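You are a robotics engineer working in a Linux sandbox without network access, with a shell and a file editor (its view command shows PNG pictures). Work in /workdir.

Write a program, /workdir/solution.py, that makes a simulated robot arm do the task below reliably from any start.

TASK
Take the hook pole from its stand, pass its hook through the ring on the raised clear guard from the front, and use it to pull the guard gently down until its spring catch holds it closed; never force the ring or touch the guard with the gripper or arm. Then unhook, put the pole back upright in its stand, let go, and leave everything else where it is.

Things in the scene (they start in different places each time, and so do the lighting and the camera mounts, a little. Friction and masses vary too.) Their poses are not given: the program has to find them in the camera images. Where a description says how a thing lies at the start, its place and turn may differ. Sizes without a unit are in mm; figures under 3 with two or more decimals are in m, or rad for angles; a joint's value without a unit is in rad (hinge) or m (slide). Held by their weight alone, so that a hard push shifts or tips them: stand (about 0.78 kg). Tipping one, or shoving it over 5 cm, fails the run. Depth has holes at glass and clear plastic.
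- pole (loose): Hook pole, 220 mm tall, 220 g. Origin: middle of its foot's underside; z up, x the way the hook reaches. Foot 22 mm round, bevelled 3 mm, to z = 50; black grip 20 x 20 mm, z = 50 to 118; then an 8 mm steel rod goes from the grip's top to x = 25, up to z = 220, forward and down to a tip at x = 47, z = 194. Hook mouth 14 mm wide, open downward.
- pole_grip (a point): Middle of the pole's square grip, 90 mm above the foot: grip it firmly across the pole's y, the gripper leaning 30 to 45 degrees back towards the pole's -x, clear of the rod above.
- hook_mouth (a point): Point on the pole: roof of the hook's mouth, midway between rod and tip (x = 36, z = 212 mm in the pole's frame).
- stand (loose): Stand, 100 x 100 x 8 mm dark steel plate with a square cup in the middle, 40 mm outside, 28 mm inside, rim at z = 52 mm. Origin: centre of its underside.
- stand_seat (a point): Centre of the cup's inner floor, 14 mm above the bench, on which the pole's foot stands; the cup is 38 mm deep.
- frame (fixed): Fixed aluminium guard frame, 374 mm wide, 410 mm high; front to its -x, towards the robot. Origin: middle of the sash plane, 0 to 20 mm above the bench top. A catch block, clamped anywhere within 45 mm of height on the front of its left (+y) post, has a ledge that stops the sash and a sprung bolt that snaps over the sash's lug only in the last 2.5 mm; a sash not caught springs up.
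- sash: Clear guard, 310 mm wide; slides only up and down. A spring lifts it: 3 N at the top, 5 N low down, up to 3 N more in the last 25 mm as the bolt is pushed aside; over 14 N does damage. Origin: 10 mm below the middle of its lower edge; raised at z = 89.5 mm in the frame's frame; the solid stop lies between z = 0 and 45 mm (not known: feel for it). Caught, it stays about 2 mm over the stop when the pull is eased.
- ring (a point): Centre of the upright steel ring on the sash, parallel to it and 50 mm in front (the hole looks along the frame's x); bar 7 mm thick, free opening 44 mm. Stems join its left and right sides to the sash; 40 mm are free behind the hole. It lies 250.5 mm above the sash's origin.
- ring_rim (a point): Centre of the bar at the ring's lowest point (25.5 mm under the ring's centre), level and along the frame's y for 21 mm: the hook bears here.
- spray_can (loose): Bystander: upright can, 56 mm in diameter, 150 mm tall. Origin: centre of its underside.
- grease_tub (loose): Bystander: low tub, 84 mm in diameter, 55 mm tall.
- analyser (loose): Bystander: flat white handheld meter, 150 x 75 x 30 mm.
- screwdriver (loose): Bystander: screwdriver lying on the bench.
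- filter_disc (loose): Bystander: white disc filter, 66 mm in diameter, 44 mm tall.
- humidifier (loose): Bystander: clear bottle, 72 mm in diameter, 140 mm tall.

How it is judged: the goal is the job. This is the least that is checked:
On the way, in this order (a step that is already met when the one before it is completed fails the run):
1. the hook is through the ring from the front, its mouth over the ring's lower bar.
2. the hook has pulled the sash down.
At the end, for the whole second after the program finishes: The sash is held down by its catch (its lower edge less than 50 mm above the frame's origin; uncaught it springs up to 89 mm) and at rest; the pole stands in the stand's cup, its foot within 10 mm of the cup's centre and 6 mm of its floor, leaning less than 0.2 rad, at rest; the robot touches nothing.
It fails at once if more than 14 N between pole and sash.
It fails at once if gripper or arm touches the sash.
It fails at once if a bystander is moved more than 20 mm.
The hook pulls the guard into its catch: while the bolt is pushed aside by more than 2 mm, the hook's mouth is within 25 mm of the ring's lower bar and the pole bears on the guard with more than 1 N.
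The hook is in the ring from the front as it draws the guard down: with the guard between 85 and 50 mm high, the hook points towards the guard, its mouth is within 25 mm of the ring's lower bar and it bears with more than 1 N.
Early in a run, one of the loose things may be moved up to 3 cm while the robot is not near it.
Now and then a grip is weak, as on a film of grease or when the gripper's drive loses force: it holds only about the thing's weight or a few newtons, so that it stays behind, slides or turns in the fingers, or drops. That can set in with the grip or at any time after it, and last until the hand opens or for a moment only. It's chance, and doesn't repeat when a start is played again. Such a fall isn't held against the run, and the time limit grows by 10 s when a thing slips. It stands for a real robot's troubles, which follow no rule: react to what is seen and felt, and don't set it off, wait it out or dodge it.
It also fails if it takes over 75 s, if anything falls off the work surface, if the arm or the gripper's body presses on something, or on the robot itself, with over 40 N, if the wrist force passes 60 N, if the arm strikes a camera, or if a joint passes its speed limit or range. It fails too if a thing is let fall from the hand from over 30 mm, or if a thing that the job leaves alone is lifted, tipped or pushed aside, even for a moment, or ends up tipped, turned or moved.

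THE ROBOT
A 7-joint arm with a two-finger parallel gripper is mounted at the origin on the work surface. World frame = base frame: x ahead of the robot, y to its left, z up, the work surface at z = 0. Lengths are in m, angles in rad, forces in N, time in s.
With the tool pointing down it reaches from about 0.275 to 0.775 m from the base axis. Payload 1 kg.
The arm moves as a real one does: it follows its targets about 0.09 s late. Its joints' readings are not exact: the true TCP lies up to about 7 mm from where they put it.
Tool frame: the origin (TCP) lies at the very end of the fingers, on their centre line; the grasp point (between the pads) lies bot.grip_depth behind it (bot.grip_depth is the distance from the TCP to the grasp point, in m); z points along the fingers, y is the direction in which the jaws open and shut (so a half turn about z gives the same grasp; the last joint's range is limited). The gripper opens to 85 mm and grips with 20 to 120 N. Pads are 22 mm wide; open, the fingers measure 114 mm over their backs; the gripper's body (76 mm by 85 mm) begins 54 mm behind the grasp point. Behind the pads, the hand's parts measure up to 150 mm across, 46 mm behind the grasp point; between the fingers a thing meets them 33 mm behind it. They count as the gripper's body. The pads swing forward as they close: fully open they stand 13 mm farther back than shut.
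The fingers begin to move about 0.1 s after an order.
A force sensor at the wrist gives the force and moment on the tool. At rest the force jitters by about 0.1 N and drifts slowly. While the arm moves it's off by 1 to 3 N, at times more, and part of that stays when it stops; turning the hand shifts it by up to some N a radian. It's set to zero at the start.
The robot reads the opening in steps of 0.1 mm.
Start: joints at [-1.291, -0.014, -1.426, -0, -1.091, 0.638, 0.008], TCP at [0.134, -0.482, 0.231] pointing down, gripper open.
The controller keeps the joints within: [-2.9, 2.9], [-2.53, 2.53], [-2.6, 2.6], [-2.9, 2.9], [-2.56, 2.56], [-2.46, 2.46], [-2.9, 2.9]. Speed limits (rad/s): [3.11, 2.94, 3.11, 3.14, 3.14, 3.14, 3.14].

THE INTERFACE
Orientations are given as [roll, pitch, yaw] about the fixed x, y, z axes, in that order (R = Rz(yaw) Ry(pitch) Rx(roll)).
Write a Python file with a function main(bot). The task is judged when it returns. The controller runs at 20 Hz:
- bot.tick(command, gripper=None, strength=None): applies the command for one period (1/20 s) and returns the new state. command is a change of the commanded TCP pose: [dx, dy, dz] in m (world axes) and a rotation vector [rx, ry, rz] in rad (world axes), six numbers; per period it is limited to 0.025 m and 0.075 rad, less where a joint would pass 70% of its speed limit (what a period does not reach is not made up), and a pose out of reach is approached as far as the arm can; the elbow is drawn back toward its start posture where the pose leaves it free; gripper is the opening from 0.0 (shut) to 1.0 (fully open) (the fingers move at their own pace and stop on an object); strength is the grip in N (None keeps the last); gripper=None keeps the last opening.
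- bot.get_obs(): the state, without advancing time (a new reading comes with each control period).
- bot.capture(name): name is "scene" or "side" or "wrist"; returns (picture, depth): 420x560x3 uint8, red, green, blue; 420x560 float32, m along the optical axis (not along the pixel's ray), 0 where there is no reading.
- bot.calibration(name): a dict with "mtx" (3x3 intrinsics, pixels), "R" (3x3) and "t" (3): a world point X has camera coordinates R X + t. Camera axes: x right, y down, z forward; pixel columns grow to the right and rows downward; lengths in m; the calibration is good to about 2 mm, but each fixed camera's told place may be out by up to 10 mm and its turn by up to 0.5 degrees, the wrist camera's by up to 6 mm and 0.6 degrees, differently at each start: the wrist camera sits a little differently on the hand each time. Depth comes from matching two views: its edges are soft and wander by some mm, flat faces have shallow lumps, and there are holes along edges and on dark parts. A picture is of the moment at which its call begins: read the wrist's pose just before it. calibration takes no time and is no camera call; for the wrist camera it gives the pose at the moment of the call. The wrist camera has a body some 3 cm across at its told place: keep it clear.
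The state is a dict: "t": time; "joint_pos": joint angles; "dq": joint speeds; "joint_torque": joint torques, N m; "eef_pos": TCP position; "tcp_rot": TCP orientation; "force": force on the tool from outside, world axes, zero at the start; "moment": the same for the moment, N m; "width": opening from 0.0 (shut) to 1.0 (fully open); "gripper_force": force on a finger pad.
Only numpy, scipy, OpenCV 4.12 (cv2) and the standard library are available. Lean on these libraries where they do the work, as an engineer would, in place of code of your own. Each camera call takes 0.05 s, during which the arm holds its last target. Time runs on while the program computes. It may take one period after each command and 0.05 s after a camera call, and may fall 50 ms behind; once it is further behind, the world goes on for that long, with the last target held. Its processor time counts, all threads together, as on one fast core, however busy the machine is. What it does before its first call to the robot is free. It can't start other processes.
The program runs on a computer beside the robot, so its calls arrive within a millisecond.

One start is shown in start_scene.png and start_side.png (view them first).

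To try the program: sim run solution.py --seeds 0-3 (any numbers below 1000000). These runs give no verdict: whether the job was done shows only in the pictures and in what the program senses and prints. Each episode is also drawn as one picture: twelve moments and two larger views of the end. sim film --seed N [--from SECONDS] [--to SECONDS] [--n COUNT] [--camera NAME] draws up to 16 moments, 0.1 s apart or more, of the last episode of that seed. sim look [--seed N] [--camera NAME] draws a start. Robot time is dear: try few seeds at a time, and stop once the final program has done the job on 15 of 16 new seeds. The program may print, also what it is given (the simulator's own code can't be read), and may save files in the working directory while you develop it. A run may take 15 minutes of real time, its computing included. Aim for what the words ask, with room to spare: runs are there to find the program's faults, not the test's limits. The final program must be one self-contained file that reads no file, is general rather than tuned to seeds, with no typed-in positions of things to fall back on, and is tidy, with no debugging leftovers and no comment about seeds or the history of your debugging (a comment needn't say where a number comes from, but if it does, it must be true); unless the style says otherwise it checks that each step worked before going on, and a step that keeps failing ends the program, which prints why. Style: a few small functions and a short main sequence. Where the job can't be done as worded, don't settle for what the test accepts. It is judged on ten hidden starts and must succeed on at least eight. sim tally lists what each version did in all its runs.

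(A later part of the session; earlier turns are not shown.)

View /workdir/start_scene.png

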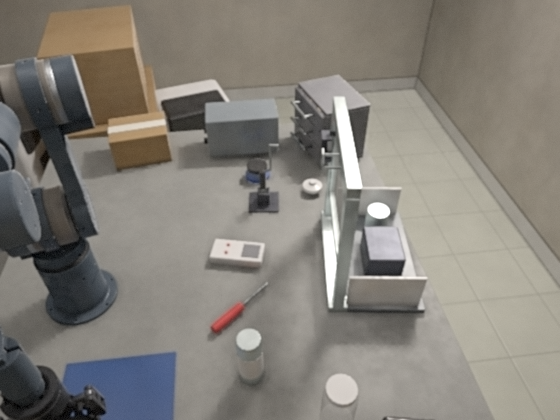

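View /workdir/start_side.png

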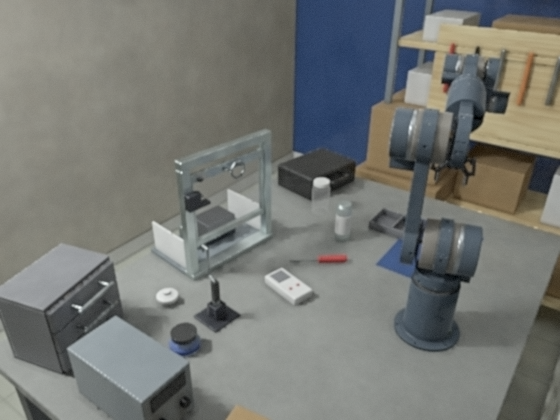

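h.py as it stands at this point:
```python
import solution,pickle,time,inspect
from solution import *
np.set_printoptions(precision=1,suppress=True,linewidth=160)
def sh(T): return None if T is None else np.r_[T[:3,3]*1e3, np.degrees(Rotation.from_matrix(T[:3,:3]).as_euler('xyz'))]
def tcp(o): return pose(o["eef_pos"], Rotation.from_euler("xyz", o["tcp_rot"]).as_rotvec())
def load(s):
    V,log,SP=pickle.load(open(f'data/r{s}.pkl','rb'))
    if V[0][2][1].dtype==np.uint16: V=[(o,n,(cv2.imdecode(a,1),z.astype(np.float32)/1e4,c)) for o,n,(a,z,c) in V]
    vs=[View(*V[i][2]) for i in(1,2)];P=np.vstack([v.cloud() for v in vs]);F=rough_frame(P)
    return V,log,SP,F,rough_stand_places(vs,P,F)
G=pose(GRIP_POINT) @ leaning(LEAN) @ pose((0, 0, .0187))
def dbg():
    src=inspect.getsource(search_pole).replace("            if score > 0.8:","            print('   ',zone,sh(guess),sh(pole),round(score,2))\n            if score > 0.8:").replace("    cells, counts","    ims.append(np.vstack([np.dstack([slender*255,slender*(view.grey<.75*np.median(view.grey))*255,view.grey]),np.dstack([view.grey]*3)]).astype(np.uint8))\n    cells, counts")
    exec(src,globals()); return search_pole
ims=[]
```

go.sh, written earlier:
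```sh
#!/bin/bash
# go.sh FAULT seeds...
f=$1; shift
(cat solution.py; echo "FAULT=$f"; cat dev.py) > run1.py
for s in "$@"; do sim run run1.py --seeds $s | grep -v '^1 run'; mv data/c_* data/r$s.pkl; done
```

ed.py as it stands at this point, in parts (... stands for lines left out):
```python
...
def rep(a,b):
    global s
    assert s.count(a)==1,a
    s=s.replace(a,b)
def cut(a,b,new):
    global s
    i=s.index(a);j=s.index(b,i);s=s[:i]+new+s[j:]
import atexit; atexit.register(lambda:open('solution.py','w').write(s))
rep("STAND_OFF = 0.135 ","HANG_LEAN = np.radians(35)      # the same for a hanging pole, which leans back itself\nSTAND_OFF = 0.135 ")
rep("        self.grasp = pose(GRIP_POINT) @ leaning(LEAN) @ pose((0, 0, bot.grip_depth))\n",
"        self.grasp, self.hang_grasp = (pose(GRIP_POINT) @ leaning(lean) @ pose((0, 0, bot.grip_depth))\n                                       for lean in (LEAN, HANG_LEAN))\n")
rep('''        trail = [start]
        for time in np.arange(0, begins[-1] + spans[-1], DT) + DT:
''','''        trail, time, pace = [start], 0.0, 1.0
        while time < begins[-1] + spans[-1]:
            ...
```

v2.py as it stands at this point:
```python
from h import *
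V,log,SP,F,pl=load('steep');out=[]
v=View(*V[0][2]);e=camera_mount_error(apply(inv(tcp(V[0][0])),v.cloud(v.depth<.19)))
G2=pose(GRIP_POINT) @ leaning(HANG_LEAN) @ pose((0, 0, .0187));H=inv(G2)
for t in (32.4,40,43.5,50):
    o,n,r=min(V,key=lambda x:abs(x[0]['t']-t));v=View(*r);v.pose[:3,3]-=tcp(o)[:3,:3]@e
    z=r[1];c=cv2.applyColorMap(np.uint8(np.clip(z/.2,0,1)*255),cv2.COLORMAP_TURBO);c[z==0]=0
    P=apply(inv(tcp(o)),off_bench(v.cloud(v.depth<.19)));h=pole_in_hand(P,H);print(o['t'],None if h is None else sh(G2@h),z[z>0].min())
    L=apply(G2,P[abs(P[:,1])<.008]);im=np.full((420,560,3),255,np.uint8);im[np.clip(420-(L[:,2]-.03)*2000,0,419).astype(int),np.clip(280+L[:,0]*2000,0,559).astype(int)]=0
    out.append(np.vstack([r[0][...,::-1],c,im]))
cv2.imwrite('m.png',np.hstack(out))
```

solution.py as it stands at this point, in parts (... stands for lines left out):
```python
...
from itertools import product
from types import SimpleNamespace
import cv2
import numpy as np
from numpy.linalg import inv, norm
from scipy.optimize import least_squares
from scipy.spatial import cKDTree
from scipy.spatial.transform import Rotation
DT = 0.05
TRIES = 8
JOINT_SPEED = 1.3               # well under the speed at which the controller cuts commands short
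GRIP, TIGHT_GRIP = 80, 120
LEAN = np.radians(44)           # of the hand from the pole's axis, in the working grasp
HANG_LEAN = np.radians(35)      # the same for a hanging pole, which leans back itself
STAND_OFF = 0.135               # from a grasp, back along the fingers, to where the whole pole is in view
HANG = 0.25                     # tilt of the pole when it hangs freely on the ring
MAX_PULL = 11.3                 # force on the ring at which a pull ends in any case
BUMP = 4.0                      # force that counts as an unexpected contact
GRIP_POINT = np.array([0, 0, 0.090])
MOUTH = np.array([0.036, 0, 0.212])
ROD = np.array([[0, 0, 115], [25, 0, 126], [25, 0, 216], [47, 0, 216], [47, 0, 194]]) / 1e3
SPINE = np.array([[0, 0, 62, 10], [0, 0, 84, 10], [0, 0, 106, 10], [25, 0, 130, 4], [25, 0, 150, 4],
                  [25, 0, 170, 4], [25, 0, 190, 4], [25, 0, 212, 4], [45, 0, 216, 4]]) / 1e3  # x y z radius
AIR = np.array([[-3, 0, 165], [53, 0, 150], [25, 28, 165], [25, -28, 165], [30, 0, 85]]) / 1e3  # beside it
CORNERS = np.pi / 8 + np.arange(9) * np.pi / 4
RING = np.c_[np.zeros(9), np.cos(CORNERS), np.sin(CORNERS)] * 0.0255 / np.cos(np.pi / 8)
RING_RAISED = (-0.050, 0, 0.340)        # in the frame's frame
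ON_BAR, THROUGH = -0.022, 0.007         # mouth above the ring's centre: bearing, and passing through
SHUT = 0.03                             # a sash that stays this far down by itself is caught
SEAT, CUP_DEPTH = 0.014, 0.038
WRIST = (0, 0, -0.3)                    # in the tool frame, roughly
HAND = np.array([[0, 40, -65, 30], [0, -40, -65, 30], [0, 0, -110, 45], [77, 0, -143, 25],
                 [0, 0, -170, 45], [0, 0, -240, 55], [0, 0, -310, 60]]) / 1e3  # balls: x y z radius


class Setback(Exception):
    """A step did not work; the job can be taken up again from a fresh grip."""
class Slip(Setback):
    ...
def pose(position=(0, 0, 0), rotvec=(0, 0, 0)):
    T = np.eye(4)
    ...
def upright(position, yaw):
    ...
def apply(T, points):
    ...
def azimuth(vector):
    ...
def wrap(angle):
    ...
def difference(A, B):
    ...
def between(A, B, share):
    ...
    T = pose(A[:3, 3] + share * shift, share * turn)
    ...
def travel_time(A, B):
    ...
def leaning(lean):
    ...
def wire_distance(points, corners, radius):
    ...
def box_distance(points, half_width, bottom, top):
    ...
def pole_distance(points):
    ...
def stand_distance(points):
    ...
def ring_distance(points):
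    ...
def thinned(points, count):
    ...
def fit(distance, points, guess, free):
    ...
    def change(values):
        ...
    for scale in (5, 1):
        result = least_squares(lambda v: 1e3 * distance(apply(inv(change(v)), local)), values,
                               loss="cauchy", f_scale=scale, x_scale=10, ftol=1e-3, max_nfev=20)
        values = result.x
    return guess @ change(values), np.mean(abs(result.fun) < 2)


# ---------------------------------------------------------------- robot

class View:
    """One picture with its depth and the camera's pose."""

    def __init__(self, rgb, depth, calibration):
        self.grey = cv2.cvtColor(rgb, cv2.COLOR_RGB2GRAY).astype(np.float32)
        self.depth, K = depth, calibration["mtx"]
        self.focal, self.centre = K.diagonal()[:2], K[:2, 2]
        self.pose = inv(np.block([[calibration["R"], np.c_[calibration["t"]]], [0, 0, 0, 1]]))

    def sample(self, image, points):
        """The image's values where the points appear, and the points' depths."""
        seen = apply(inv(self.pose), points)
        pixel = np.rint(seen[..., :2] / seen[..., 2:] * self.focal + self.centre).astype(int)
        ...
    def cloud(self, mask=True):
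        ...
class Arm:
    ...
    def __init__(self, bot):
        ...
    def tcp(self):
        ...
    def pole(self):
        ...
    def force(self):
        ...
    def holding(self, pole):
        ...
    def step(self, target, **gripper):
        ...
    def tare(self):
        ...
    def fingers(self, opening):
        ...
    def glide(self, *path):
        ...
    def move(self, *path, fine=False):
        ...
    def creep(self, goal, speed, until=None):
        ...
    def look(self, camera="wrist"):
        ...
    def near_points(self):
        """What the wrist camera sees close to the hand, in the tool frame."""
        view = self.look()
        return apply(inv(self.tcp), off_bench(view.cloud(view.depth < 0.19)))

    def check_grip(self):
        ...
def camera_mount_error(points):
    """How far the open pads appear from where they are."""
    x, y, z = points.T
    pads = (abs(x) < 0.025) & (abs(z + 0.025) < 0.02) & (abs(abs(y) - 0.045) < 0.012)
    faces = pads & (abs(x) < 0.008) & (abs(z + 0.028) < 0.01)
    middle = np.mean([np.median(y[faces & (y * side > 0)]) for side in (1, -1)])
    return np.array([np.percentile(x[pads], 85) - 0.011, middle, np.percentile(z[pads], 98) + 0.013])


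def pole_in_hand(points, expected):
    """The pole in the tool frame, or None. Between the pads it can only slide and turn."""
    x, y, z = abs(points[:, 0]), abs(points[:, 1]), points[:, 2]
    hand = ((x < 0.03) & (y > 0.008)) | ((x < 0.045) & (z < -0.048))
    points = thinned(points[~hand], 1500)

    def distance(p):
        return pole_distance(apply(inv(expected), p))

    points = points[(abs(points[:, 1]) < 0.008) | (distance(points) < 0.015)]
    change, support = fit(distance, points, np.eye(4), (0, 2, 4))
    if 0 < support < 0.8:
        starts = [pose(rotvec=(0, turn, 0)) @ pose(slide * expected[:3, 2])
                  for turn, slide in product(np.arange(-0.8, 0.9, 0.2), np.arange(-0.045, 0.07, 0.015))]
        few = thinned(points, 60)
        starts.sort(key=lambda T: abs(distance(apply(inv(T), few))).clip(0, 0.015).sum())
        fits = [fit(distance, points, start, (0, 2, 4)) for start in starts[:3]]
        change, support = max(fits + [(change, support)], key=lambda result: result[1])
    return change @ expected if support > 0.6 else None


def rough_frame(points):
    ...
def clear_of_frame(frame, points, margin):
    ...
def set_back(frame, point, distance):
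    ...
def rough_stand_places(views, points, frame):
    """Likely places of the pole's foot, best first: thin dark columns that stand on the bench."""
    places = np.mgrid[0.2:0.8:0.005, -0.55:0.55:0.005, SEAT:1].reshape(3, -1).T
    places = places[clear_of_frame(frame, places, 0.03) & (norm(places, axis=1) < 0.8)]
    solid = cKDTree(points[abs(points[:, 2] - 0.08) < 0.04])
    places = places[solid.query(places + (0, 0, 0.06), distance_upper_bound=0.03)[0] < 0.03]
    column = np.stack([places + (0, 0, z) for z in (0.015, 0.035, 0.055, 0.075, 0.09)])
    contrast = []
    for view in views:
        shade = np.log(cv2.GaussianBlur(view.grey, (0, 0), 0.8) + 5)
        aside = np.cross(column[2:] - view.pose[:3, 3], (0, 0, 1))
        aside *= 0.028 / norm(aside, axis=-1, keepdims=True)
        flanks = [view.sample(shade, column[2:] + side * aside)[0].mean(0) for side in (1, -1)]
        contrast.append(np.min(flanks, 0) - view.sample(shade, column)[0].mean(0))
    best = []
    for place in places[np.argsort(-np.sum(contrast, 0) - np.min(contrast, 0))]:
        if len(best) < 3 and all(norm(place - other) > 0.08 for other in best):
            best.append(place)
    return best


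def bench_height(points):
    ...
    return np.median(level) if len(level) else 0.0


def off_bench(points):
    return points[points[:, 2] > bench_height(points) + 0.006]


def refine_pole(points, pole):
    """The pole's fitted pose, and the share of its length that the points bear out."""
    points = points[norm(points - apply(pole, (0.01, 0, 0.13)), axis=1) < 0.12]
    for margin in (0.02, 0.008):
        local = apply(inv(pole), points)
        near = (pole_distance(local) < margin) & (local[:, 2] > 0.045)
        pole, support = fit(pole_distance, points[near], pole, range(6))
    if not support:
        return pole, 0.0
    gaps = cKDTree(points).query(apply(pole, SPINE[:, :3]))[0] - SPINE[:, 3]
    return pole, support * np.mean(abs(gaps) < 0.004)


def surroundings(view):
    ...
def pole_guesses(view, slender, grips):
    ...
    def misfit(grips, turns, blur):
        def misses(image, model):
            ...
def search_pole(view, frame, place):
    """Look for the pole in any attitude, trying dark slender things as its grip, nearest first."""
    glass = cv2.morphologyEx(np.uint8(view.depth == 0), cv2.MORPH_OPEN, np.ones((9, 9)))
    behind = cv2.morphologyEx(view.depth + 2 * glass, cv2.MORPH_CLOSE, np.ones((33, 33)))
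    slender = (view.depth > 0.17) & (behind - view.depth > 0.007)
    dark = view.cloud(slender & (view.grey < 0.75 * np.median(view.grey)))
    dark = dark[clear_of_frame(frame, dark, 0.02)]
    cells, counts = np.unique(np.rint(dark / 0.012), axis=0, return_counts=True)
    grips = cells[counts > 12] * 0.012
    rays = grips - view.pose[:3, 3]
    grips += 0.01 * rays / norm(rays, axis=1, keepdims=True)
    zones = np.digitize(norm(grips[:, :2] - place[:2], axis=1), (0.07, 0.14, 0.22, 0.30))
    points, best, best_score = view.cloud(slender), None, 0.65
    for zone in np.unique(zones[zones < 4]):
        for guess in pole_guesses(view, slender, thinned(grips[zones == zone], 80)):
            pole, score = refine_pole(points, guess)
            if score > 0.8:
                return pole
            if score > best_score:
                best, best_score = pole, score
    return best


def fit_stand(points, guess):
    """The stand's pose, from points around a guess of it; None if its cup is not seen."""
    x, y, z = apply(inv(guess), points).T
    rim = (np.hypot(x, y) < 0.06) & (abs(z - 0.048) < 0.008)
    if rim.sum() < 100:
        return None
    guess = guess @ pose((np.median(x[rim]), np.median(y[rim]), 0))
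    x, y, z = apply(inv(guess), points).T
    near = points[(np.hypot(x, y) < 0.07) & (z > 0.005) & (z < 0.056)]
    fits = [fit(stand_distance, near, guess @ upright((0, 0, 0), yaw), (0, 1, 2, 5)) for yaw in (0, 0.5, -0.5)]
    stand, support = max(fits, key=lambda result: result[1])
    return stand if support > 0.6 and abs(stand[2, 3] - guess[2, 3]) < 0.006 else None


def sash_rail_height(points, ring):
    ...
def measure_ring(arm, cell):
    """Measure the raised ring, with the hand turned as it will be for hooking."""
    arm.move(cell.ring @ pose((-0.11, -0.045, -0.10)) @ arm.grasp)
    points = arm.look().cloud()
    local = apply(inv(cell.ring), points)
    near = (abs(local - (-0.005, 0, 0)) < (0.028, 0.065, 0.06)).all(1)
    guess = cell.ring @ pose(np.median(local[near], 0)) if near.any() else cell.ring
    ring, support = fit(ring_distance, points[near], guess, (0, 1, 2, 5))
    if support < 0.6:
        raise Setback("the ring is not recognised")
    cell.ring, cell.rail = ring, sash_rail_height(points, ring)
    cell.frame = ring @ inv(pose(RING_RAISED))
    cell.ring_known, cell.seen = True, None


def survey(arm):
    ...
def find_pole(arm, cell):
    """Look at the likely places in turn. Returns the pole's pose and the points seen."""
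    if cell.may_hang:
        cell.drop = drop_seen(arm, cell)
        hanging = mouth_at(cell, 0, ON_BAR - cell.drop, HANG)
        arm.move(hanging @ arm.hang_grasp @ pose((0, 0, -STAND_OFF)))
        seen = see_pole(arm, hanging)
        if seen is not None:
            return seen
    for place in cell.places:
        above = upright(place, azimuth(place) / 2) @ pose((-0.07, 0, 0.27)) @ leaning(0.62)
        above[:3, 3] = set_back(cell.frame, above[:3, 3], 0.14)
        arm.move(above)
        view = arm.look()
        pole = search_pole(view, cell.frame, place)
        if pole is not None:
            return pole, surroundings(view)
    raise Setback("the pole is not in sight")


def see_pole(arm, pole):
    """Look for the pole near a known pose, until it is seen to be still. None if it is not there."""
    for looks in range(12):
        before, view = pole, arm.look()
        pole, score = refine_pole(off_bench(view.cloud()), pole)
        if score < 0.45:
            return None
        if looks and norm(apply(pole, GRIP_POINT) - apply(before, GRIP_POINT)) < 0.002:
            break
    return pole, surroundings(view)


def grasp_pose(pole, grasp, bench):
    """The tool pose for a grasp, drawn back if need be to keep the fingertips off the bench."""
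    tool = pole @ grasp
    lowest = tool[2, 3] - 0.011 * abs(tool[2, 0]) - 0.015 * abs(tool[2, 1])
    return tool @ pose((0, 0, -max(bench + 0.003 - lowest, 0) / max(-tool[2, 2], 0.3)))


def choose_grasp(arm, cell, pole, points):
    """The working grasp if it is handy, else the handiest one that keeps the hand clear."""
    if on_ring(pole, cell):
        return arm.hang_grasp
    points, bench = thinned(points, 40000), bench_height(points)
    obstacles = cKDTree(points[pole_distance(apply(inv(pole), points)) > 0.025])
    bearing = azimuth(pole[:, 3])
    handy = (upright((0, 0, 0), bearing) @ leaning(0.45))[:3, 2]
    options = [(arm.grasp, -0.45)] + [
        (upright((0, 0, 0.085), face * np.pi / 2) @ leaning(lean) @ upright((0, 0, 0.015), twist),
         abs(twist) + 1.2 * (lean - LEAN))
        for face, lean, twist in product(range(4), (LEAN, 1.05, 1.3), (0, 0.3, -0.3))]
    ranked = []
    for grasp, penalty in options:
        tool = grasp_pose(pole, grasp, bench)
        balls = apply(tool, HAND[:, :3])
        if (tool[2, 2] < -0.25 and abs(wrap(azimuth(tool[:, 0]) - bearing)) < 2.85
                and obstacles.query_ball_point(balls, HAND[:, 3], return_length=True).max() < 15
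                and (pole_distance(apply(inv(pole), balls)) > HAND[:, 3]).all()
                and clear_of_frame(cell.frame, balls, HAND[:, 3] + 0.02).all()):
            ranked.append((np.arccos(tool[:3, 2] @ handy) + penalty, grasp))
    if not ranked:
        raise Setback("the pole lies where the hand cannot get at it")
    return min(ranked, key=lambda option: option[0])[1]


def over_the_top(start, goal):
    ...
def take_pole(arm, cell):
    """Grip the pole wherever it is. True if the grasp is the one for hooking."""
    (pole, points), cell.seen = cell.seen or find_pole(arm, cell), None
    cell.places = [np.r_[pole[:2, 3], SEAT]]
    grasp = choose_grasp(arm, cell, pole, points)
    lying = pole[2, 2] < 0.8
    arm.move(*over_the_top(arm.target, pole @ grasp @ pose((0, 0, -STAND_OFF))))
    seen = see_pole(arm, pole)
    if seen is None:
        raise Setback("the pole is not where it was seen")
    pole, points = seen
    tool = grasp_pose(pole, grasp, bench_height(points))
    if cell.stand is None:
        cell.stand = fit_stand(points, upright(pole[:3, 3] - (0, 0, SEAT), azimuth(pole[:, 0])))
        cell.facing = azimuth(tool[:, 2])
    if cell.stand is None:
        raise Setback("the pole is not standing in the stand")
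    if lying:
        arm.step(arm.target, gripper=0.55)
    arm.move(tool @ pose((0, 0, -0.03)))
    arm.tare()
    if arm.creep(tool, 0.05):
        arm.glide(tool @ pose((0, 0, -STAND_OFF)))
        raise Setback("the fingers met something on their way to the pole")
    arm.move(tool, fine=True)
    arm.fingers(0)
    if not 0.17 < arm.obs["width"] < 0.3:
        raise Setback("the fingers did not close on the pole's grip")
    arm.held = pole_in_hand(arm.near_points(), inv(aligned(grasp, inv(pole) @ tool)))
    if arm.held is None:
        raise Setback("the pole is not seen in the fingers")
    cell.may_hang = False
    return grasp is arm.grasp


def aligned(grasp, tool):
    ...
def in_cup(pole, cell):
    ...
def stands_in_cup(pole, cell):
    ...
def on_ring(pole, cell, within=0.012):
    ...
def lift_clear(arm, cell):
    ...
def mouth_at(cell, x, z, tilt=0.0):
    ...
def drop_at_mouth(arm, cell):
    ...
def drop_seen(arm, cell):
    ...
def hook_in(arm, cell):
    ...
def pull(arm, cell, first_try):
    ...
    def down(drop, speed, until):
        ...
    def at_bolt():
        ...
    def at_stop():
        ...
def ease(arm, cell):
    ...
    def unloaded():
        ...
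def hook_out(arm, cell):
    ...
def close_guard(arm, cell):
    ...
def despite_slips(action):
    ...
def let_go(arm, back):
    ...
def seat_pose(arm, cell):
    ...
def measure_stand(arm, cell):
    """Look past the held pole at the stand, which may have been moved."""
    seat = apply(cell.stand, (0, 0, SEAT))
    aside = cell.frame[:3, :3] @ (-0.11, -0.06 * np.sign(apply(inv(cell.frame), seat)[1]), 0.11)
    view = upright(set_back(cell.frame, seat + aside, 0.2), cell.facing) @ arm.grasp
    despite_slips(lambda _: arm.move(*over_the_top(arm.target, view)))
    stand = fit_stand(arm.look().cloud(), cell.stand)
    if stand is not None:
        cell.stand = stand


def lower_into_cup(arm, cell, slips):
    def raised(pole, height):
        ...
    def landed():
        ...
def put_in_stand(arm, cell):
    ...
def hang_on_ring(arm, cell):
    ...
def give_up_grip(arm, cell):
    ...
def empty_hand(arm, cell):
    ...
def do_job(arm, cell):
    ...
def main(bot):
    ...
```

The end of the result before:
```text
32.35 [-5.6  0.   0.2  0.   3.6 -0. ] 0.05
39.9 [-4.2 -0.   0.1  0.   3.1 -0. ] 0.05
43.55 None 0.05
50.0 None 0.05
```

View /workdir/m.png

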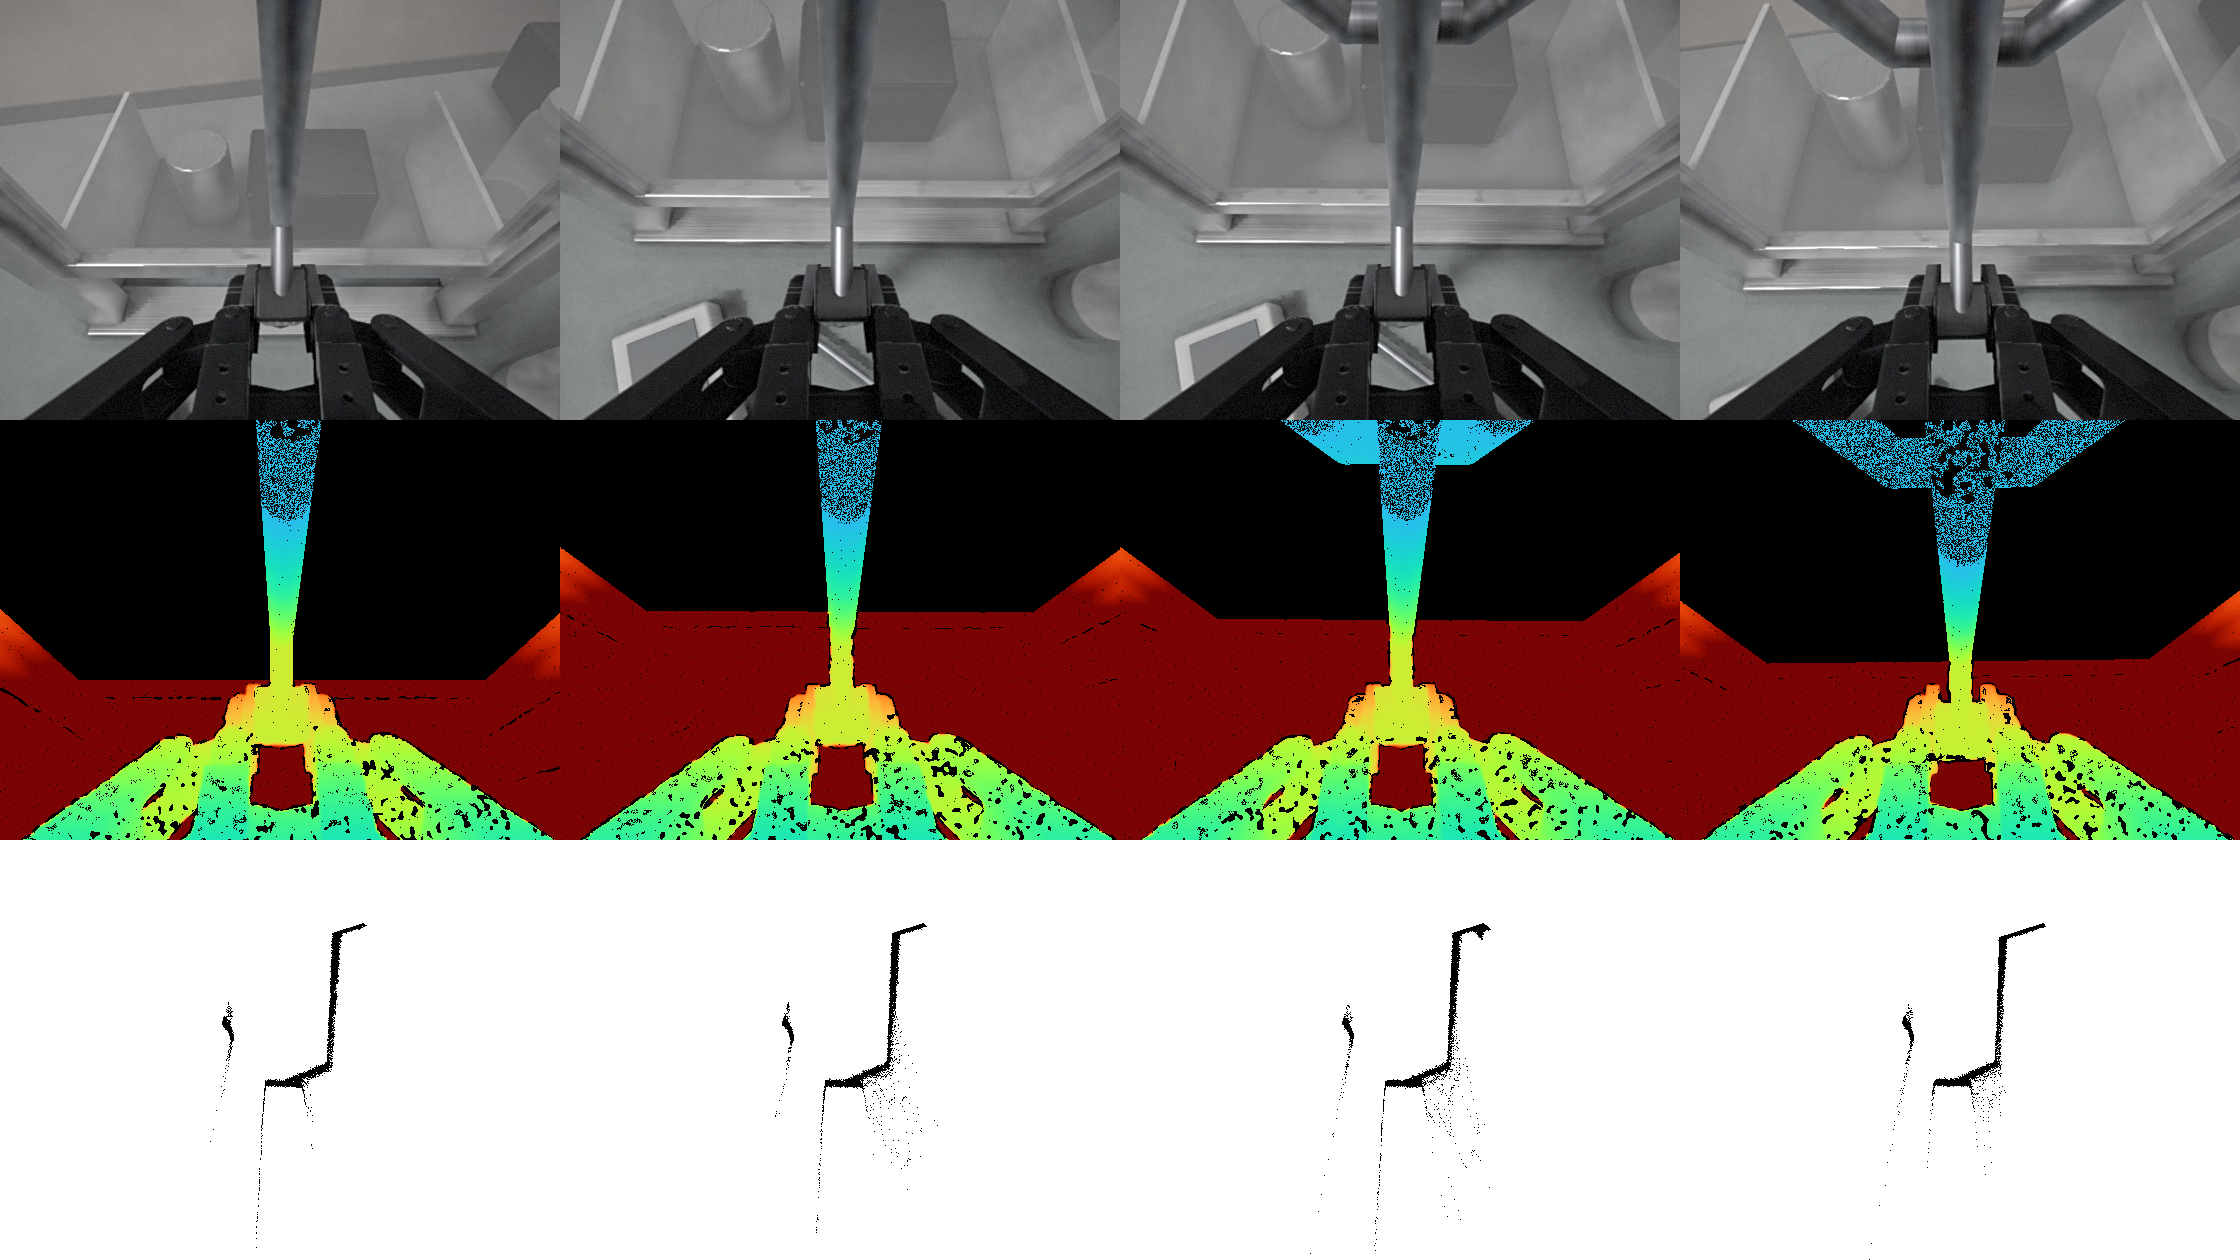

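```bash
cd /workdir; cat ed0.py - > ed.py <<'E'
rep("view.cloud(view.depth < 0.19)))","view.cloud((view.depth > 0.062) & (view.depth < 0.19))))")
rep('"""What the wrist camera sees close to the hand, in the tool frame."""','"""What the wrist camera sees by the hand, in the tool frame. Depth at the closest range is false."""')
rep("np.radians(35)","np.radians(38)")
E
python3 ed.py; sed -i 's/v.cloud(v.depth<.19)));h=/v.cloud((v.depth<.19)\&(v.depth>.062))));h=/; s/leaning(HANG_LEAN)/leaning(.61)/' v2.py; python3 v2.py; ./go.sh "('ease',0.1,0.1,0.25)" 0 2007
```

```text
32.35 [ 5.4 -0.  -0.  -0.  -2.4  0. ] 0.05
39.9 [ 8.2 -0.  -0.  -0.  -3.2  0. ] 0.05
43.55 [ 6.8 -0.  -0.2 -0.  -2.8  0. ] 0.05
50.0 [-7.4  0.   0.5  0.   2.  -0. ] 0.05
seed 0: stopped at 75.00 s: out of time (75.0 s, 1.59 s of it while the program computed)
  peaks (forces smoothed over 0.04 s; joint_speed as a share of its limit): {'wrist_N': 28.28, 'joint_speed': 0.7}
  printed:
    15.4 s: the pole is not seen in the fingers
    the pole moved 7 mm in the fingers
    42.2 s: the arm ran into something
    48.5 s: the arm ran into something
    50.4 s: the pole does not stand properly in the cup
    74.8 s: the pole is not seen in the fingers
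    measure_ring:1.1-3.1 find_pole:3.1-5.3 take_pole:3.1-9.8 hook_in:9.8-15.4 let_go:15.4-16.9 find_pole:16.9-23.4 take_pole:16.9-31.2 lower_into_cup:39.1-42.2 put_in_stand:31.2-42.2 lower_into_cup:45.5-48.5 put_in_stand:42.2-48.5 lower_into_cup:48.5-48.6 let_go:48.6-50.4 put_in_stand:48.5-50.4 find_pole:50.4-52.0 take_pole:50.4-56.2 lower_into_cup:56.2-60.1 let_go:60.1-61.8 put_in_stand:56.2-61.8 take_pole:61.8-68.8 hook_in:68.8-74.8 let_go:74.8-75.0
    peak [('lower_into_cup', 26.7), ('lower_into_cup', 27.0), ('lower_into_cup', 30.3), ('lower_into_cup', 8.2)] q [1.48 1.35 2.58 0.93 1.73 0.85 2.26]
seed 0 drawn, picture: /workdir/pics/film_53_0.png
seed 2007: stopped at 75.00 s: out of time (75.0 s, 0.33 s of it while the program computed)
  peaks (forces smoothed over 0.04 s; joint_speed as a share of its limit): {'wrist_N': 8.89, 'joint_speed': 0.66}
  printed:
    16.7 s: the pole is not seen in the fingers
    FAULT at 35.725
    35.9 s: the grip has weakened
    47.6 s: the pole is not seen in the fingers
    58.6 s: the pole is not seen in the fingers
    71.1 s: the pole is not seen in the fingers
    measure_ring:1.1-3.5 find_pole:3.5-5.0 take_pole:3.5-9.3 hook_in:9.3-15.9 pull:15.9-16.7 let_go:16.7-18.2 find_pole:18.2-19.0 take_pole:18.2-23.9 pull:26.2-35.3 ease:35.3-35.6 hook_out:35.6-35.9 ease:35.9-36.0 let_go:36.5-38.1 hang_on_ring:35.9-38.1 find_pole:38.1-39.1 take_pole:38.1-44.4 hook_out:46.8-47.6 let_go:47.6-49.2 find_pole:49.2-50.2 take_pole:49.2-55.4 hook_out:57.8-58.6 let_go:58.6-60.1 find_pole:60.1-61.1 take_pole:60.1-67.9 hook_out:70.2-71.1 let_go:71.1-72.6 find_pole:72.6-73.5 take_pole:72.6-75.0
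    peak [('pull', 1.0), ('pull', 9.2), ('ease', 5.8), ('ease', 2.0)] q [1.29 1.17 2.59 0.77 1.33 0.82 1.22]
seed 2007 drawn, picture: /workdir/pics/film_54_2007.png
```

```bash
cd /workdir; cp data/r0.pkl data/rw0.pkl; cp data/r2007.pkl data/rw7.pkl; cat > v2.py <<'E'
from h import *
out=[]
for s,t in (('w0',15.4),('w0',12),('w7',16.7),('w7',47.6),('steep',32.4)):
    V,log,SP,F,pl=load(s)
    v=View(*V[0][2]);e=camera_mount_error(apply(inv(tcp(V[0][0])),v.cloud(v.depth<.19)))
    o,n,r=min(V,key=lambda x:abs(x[0]['t']-t));v=View(*r);v.pose[:3,3]-=tcp(o)[:3,:3]@e
    v0=View(*V[0][2]);print(s,o['t'],e*1e3,camera_mount_error(apply(inv(tcp(V[0][0])),v0.cloud((v0.depth<.19)&(v0.depth>.062))))*1e3)
    z=r[1];c=cv2.applyColorMap(np.uint8(np.clip(z/.2,0,1)*255),cv2.COLORMAP_TURBO);c[z==0]=0
    P=apply(inv(tcp(o)),off_bench(v.cloud((v.depth<.19)&(v.depth>.062))));h=pole_in_hand(P,inv(G));print('  ',None if h is None else sh(G@h))
    x,y,zz=abs(P[:,0]),abs(P[:,1]),P[:,2];hand=((x<.03)&(y>.008))|((x<.045)&(zz<-.048));Q=P[~hand]
    Q=Q[(abs(Q[:,1])<.008)|(pole_distance(apply(G,Q))<.015)];print('  ',len(Q),fit(lambda p:pole_distance(apply(G,p)),Q,np.eye(4),(0,2,4))[1])
    L=apply(G,Q);im=np.full((420,560,3),255,np.uint8)
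    for ax,u in ((0,140),(1,420)): im[np.clip(420-(L[:,2]-.03)*2000,0,419).astype(int),np.clip(u+L[:,ax]*2000,0,559).astype(int)]=0
    out.append(np.vstack([c,im]))
cv2.imwrite('m.png',np.hstack(out))
E
python3 v2.py
```

View /workdir/m.png

```text
w0 15.425 [-2.7  2.1 -1.7] [-2.7  2.1 -1.7]
   [ 0.  -0.  -0.4  0.   0.5 -0. ]
   10787 0.7586206896551724
w0 11.225 [-2.7  2.1 -1.7] [-2.7  2.1 -1.7]
   [ 0.3 -0.  -0.2  0.   0.4 -0. ]
   8353 0.9656160458452722
w7 16.725 [-2.   2.9  1.2] [-2.   2.9  1.2]
   None
   11757 0.5664739884393064
w7 47.625 [-2.   2.9  1.2] [-2.   2.9  1.2]
   None
   10676 0.5420289855072464
steep 32.35 [-2.7  2.1 -1.7] [-2.7  2.1 -1.7]
   [ 19.3  -0.    1.9  -0.  -11.4   0. ]
   6165 0.8513119533527697
```

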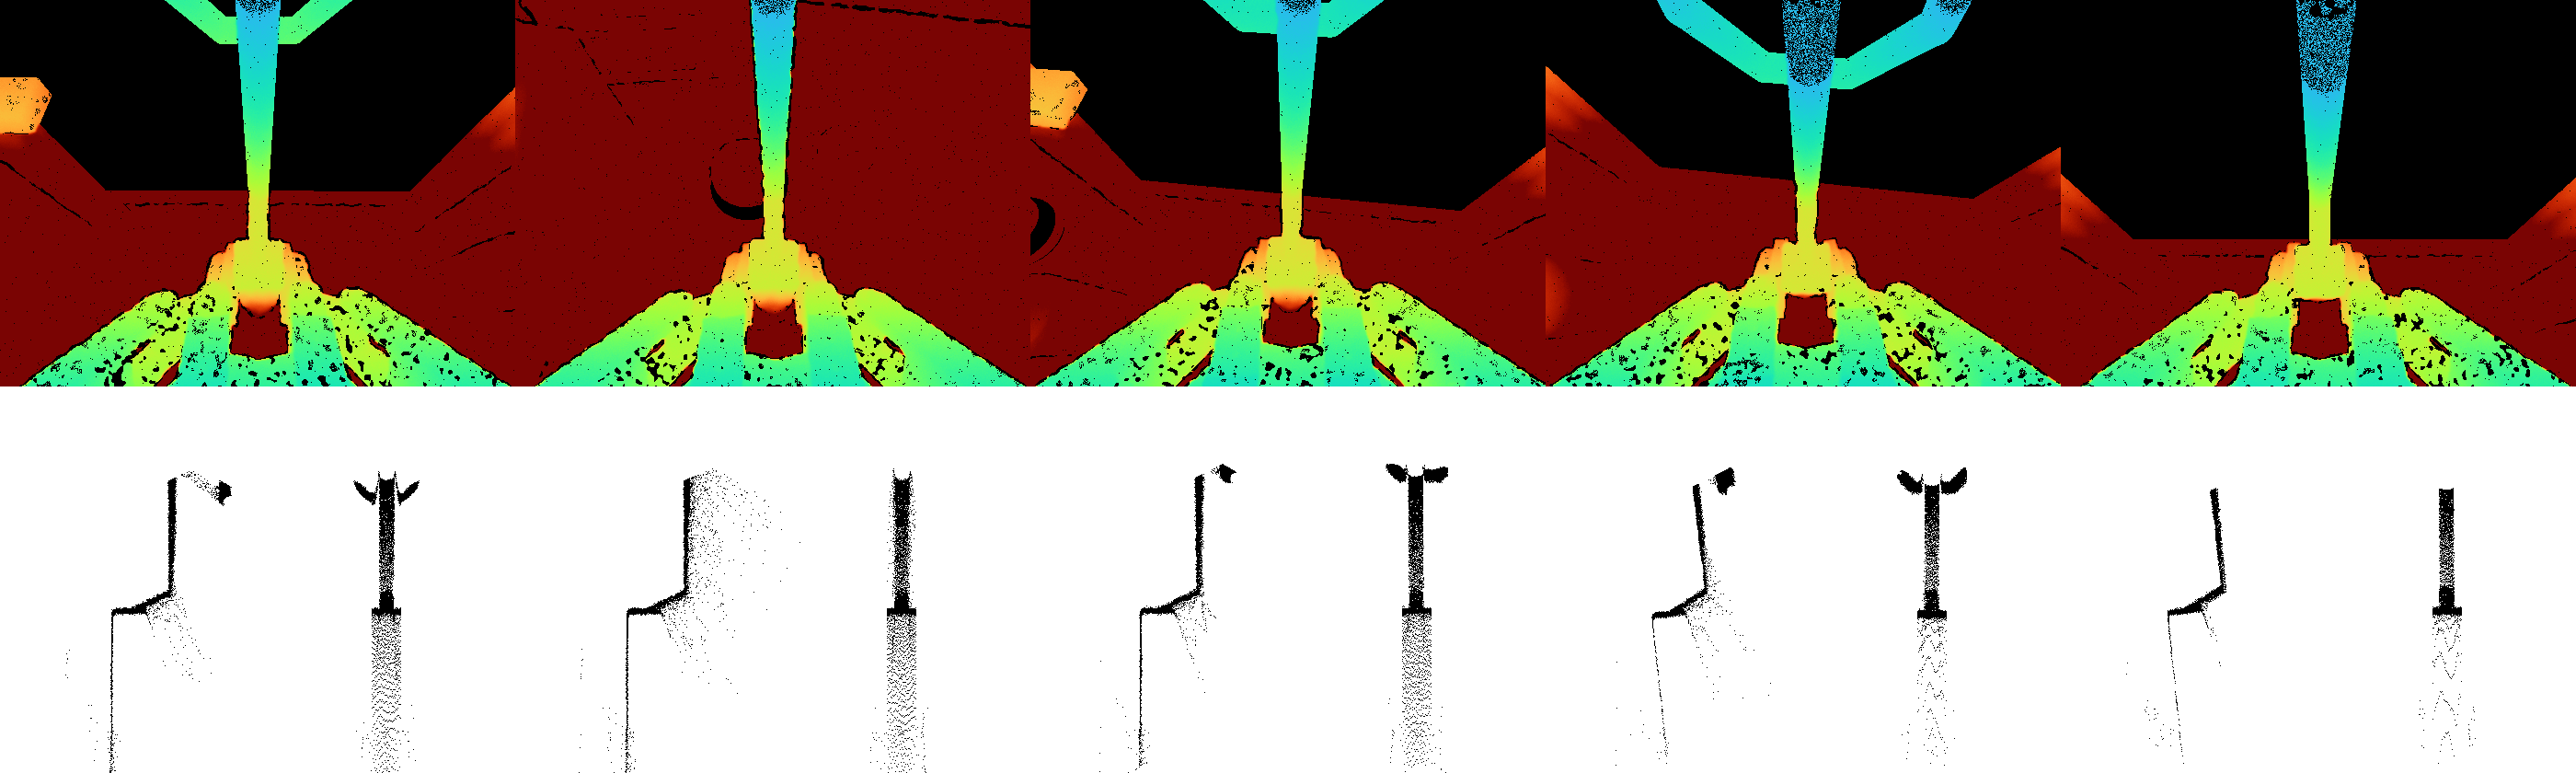

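```bash
cd /workdir; cp solution.py old.py; cat ed0.py - > ed.py <<'E'
cut("def fit(","# ---------------------------------------------------------------- robot",'''def fit(distance, points, eye, guess, free):
    """Fit a shape's pose to points seen from `eye`; `free` indexes (x, y, z, rx, ry, rz) in the guess's axes.

    Returns the pose and the share of the points that lie on the shape."""
    if len(points) < 40:
        return guess, 0.0
    points = thinned(points, 350)
    rays = (points - eye) / norm(points - eye, axis=1, keepdims=True)

    def change(values):
        full = np.zeros(6)
        full[list(free)] = values
        return guess @ pose(full[:3] / 1e3, full[3:] / 1e2)

    def misses(values, sink):
        return 1e3 * (distance(apply(inv(change(values)), points + sink * rays)) + sink)

    # The points are first sunk into the shape, so that they cannot settle on the far side of a thin part.
    values = np.zeros(len(free))
    for sink, scale in ((0.0035, 5), (0, 1)):
        result = least_squares(misses, values, args=(sink,), loss="cauchy", f_scale=scale, x_scale=10,
                               ftol=1e-3, max_nfev=20)
        values = result.x
    return change(values), np.mean(abs(result.fun) < 2)


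''')
rep("[0, 0, 0, 1]]))\n","[0, 0, 0, 1]]))\n\n    @property\n    def eye(self):\n        return self.pose[:3, 3]\n")
s=s.replace("- view.pose[:3, 3]","- view.eye")
rep("WRIST = (0, 0, -0.3)                    # in the tool frame, roughly","WRIST, CAMERA = (0, 0, -0.3), (0.077, 0, -0.143)    # in the tool frame, roughly")
cut("    x, y, z = abs(points[:, 0])","    if 0 < support",'''    x, y, z = points.T
    strips = (abs(y) < 0.0035) | (abs(y - apply(expected, ROD[1])[1]) < 0.0035)
    hand = ((abs(x) < 0.03) & (abs(y) > 0.008)) | ((abs(x) < 0.045) & (z < -0.048))
    points = points[strips & ~hand]

    def distance(p):
        return pole_distance(apply(inv(expected), p))

    change, support = fit(distance, points, CAMERA, np.eye(4), (0, 2, 4))
''')
rep("fit(distance, points, start,","fit(distance, points, CAMERA, start,")
rep("def refine_pole(points, pole)","def refine_pole(points, eye, pole)");rep("fit(pole_distance, points[near], pole","fit(pole_distance, points[near], eye, pole")
rep("refine_pole(points, guess)","refine_pole(points, view.eye, guess)");rep("refine_pole(off_bench(view.cloud()), pole)","refine_pole(off_bench(view.cloud()), view.eye, pole)")
rep('''def fit_stand(points, guess):
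    """The stand's pose, from points around a guess of it; None if its cup is not seen."""
''','''def fit_stand(view, guess):
    """The stand's pose, near a guess of it; None if its cup is not seen."""
    points = view.cloud()
''')
rep("    fits = [fit(stand_distance, near, guess @ upright((0, 0, 0), yaw), (0, 1, 2, 5)) for yaw","    fits = [fit(stand_distance, near, view.eye, guess @ upright((0, 0, 0), yaw), (0, 1, 2, 5))\n            for yaw")
rep("fit_stand(arm.look().cloud(), cell.stand)","fit_stand(arm.look(), cell.stand)")
rep("    points = arm.look().cloud()\n    local = apply(inv(cell.ring)","    view = arm.look()\n    points = view.cloud()\n    local = apply(inv(cell.ring)")
rep("fit(ring_distance, points[near], guess","fit(ring_distance, points[near], view.eye, guess")
s=s.replace("return pole, surroundings(view)","return pole, view")
rep("Returns the pole's pose and the points seen.","Returns the pole's pose and the view that shows it.")
rep("def choose_grasp(arm, cell, pole, points)","def choose_grasp(arm, cell, pole, view)")
rep("    points, bench = thinned(points, 40000), bench_height(points)\n","    points = thinned(surroundings(view), 40000)\n    bench = bench_height(points)\n")
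rep("(pole, points), cell.seen","(pole, view), cell.seen");rep("choose_grasp(arm, cell, pole, points)","choose_grasp(arm, cell, pole, view)")
rep("    pole, points = seen\n    tool = grasp_pose(pole, grasp, bench_height(points))","    pole, view = seen\n    tool = grasp_pose(pole, grasp, bench_height(view.cloud()))")
rep("fit_stand(points, upright","fit_stand(view, upright")
E
python3 ed.py; cat > v4.py <<'E'
from h import *
import solution,old,sys
last=[0];f0=solution.fit
def f(*a):
    r=f0(*a);last.append(r[1]);return r
solution.fit=f
def near(o,v): return apply(inv(tcp(o)),off_bench(v.cloud((v.depth<.19)&(v.depth>.062))))
for s in ('w0','w7','steep','bad','hang','drop0','drop5',11,7,5,9,100,101,102,2000):
  V,log,SP,F,pl=load(s);v=View(*V[0][2]);e=camera_mount_error(apply(inv(tcp(V[0][0])),v.cloud(v.depth<.19)))
  def view(o,r):
    v=View(*r);v.pose[:3,3]-=tcp(o)[:3,:3]@e;return v
  v=view(V[3][0],V[3][2]);P=v.cloud();g=F@pose(RING_RAISED);L=apply(inv(g),P);k=(abs(L-(-.005,0,0))<(.028,.065,.06)).all(1);g=g@pose(np.median(L[k],0))
  a=fit(ring_distance,P[k],v.eye,g,(0,1,2,5));b=old.fit(ring_distance,P[k],g,(0,1,2,5))
  v=view(V[4][0],V[4][2]);p=search_pole(v,F,pl[0]);v=view(V[5][0],V[5][2]);q,sc=refine_pole(off_bench(v.cloud()),v.eye,p);q0,_=old.refine_pole(off_bench(v.cloud()),p)
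  g=upright(q[:3,3]-(0,0,SEAT),azimuth(q[:,0]))
  print(s,'ring',(sh(a[0])-sh(b[0])),round(a[1],2),'pole',sh(q)-sh(q0),round(sc,2),'stand',(sh(fit_stand(v,g))-sh(old.fit_stand(v.cloud(),g)))[:3])
  H=None;seg=[]
  def flush():
    if seg:
        A=np.array(seg);print('     t %.0f-%.0f n=%d'%(A[0,0],A[-1,0],len(A)),'first',A[0,1:4],'range',np.ptp(A[:,1:4],axis=0),'min support %.2f'%np.nanmin(A[:,4]),'none',np.isnan(A[:,1]).sum())
    seg.clear()
  for o,n,r in V[5:]:
    if not .17<o['width']<.3: H=None;flush();continue
    P=near(o,view(o,r));del last[:]
    if H is None:
        c=[]
        for face in range(4):
          for lean,d in ((LEAN,.0187),(1.05,.006),(1.3,.006)):
            del last[:];g=inv(upright((0,0,.087),face*np.pi/2)@leaning(lean)@pose((0,0,d)));h=pole_in_hand(P,g);c.append((max(last)+.03*(face==0 and lean==LEAN),face,h))
        _,face,H=max(c,key=lambda x:x[0]);del last[:]
        if H is None: print('   no init',o['t']);continue
    h=pole_in_hand(P,H)
    if h is None: seg.append([o['t'],np.nan,np.nan,np.nan,max(last)]);continue
    H=h;T=inv(H);seg.append([o['t'],(T[0,3]+T[1,3])*1e3,T[2,3]*1e3,np.degrees(np.arccos(-T[2,2])),max(last)])
  flush()
E
OMP_NUM_THREADS=1 python3 v4.py
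```

```text
w0 ring [ 0. -0.  0.  0.  0. -0.] 0.9 pole [-0.  0. -0.  0. -0.  0.] 0.97 stand [-0.  0. -0.]
     t 10-15 n=8 first [12.2 77.1 44.4] range [0.2 0.2 0.1] min support 0.97 none 0
     t 31-48 n=13 first [ 2.2 84.6 59.9] range [0.5 0.6 2.3] min support 0.82 none 0
     t 56-60 n=3 first [-11.5  77.1  44. ] range [0.1 0.1 0.1] min support 0.90 none 0
     t 69-75 n=8 first [13.5 78.8 44.1] range [0.3 0.4 0.2] min support 0.97 none 0
w7 ring [ 3.   0.7 -4.9  0.   0.  -6.3] 1.0 pole [ 0.  0. -0.  0. -0.  0.] 0.97 stand [ 0.  0. -0.]
     t 9-17 n=12 first [13.  76.6 43.7] range [0.3 0.3 0.2] min support 0.97 none 0
     t 24-36 n=25 first [14.3 75.9 39.1] range [ 5.4 17.1  3.1] min support 0.99 none 0
     t 44-48 n=7 first [10.8 76.7 37.3] range [0.3 0.3 0.4] min support 0.99 none 0
     t 55-59 n=7 first [ 9.4 76.2 37.1] range [0.3 0.1 0.2] min support 1.00 none 0
     t 68-71 n=7 first [ 8.8 75.7 37. ] range [0.3 0.2 0.2] min support 1.00 none 0
steep ring [ 0. -0.  0.  0.  0. -0.] 0.9 pole [-0.  0. -0.  0.  0. -0.] 0.97 stand [-0. -0. -0.]
     t 10-26 n=30 first [12.7 76.4 43.8] range [2.8 3.3 2.4] min support 0.97 none 0
     t 32-44 n=22 first [10.5 75.3 37.8] range [0.6 0.4 0.5] min support 0.99 none 0
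     t 49-50 n=3 first [16.3 75.2 37.4] range [0.5 0.3 0.3] min support 1.00 none 0
     t 56-58 n=4 first [ 8.3 77.4 33.6] range [0.5 0.1 0.2] min support 0.99 none 0
     t 64-65 n=3 first [ 7.  76.5 33.3] range [0.3 0.1 0.2] min support 0.99 none 0
     t 71-72 n=3 first [10.9 75.9 35.1] range [0.3 0.1 0.2] min support 1.00 none 0
     t 78-79 n=4 first [ 8.3 76.6 33.9] range [0.1 0.2 0.1] min support 0.99 none 0
bad ring [-0.  0.  0.  0.  0. -0.] 0.99 pole [-0. -0.  0.  0.  0.  0.] 0.95 stand [-0.  0. -0.]
     t 9-28 n=32 first [12.1 77.2 44.3] range [0.3 0.4 0.7] min support 0.98 none 0
hang ring [-0. -0.  0.  0.  0. -0.] 0.94 pole [-0. -0.  0.  0.  0.  0.] 0.95 stand [ 0. -0. -0.]
     t 10-20 n=17 first [12.6 75.8 43.8] range [1.4 1.5 2.6] min support 0.96 none 0
drop0 ring [ 0. -0.  0.  0.  0. -0.] 0.9 pole [ 0.2 -0.7 -0.1  0.1 -0.   2. ] 0.96 stand [-0.1 -0.3  0. ]
     t 10-30 n=35 first [12.4 77.2 44.1] range [0.3 0.3 0.3] min support 0.97 none 0
     t 40-50 n=13 first [-3.7 89.3 74.4] range [ 0.3 10.4  0.2] min support 0.95 none 0
drop5 ring [-0.  0.  0.  0.  0. -0.] 0.93 pole [-0. -0.  0. -0.  0.  0.] 0.97 stand [0.1 0.2 0. ]
     t 10-11 n=5 first [13.1 76.7 43.9] range [0.2 0.3 0.1] min support 0.96 none 0
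     t 23-23 n=1 first [ 4.1 84.3 74.4] range [0. 0. 0.] min support 0.99 none 0
     t 31-31 n=1 first [ 3.9 83.9 74.4] range [0. 0. 0.] min support 0.99 none 0
     t 40-40 n=1 first [ 3.8 84.  74.3] range [0. 0. 0.] min support 0.99 none 0
     t 48-48 n=1 first [ 4.1 83.9 74.3] range [0. 0. 0.] min support 0.99 none 0
     t 57-57 n=1 first [ 3.9 83.6 74.6] range [0. 0. 0.] min support 0.98 none 0
     t 65-65 n=1 first [ 3.9 83.6 74.4] range [0. 0. 0.] min support 0.99 none 0
11 ring [-0. -0.  0.  0.  0. -0.] 0.92 pole [ 0.  -0.  -0.   0.   0.   0.1] 0.95 stand [-0. -0. -0.]
     t 9-21 n=19 first [12.7 76.3 43.8] range [0.2 0.3 0.3] min support 0.95 none 0
     t 31-52 n=34 first [12.9 78.  43.7] range [0.3 0.4 0.3] min support 0.97 none 0
7 ring [ 0. -0.  0.  0.  0. -0.] 0.94 pole [-0.  0. -0.  0. -0.  0.] 0.97 stand [ 0.  0. -0.]
     t 9-20 n=18 first [13.5 77.5 44.2] range [21.1  5.   9.7] min support 0.94 none 0
     t 26-46 n=32 first [15.2 78.  44.8] range [0.4 0.3 0.4] min support 0.95 none 0
5 ring [-0.  0.  0.  0.  0. -0.] 0.93 pole [-0. -0.  0. -0.  0.  0.] 0.97 stand [0.1 0.2 0. ]
     t 10-11 n=5 first [13.1 76.9 43.8] range [0.3 0.1 0.1] min support 0.96 none 0
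     t 23-34 n=12 first [ 4.6 83.5 74.5] range [0.2 0.5 0.3] min support 0.97 none 0
     t 45-72 n=44 first [12.3 75.9 43.7] range [0.4 0.4 0.3] min support 0.97 none 0
9 ring [-0. -0. -0.  0.  0. -0.] 0.95 pole [ 0. -0.  0. -0. -0.  0.] 0.95 stand [ 0.  -0.1  0. ]
     t 9-33 n=42 first [13.6 77.3 44. ] range [0.4 0.4 0.4] min support 0.97 none 0
100 ring [ 2.9  0.5 -4.7  0.   0.  -6.9] 0.91 pole [-0. -0.  0.  0.  0.  0.] 0.96 stand [ 0. -0. -0.]
     t 10-39 n=42 first [12.9 77.3 43.7] range [0.3 0.3 0.5] min support 0.96 none 0
101 ring [-0.  0. -0.  0.  0. -0.] 0.91 pole [ 0.  0.  0.  0. -0. -0.] 0.96 stand [-0.2 -0.6 -0. ]
     t 10-38 n=44 first [12.5 75.5 44.1] range [0.4 0.3 0.4] min support 0.95 none 0
102 ring [-0.  0.  0.  0.  0.  0.] 0.92 pole [ 0. -0.  0. -0. -0. -0.] 0.95 stand [-0.  0. -0.]
     t 9-36 n=45 first [13.2 76.6 44.2] range [0.4 0.6 0.4] min support 0.93 none 0
2000 ring [ 2.4  0.3 -4.9  0.   0.  -6.4] 0.92 pole [ 0.  -0.1 -0.   0.  -0.   0.2] 0.95 stand [ 0. -0. -0.]
     t 9-37 n=48 first [12.8 76.9 43.9] range [0.4 0.4 0.4] min support 0.97 none 0
```

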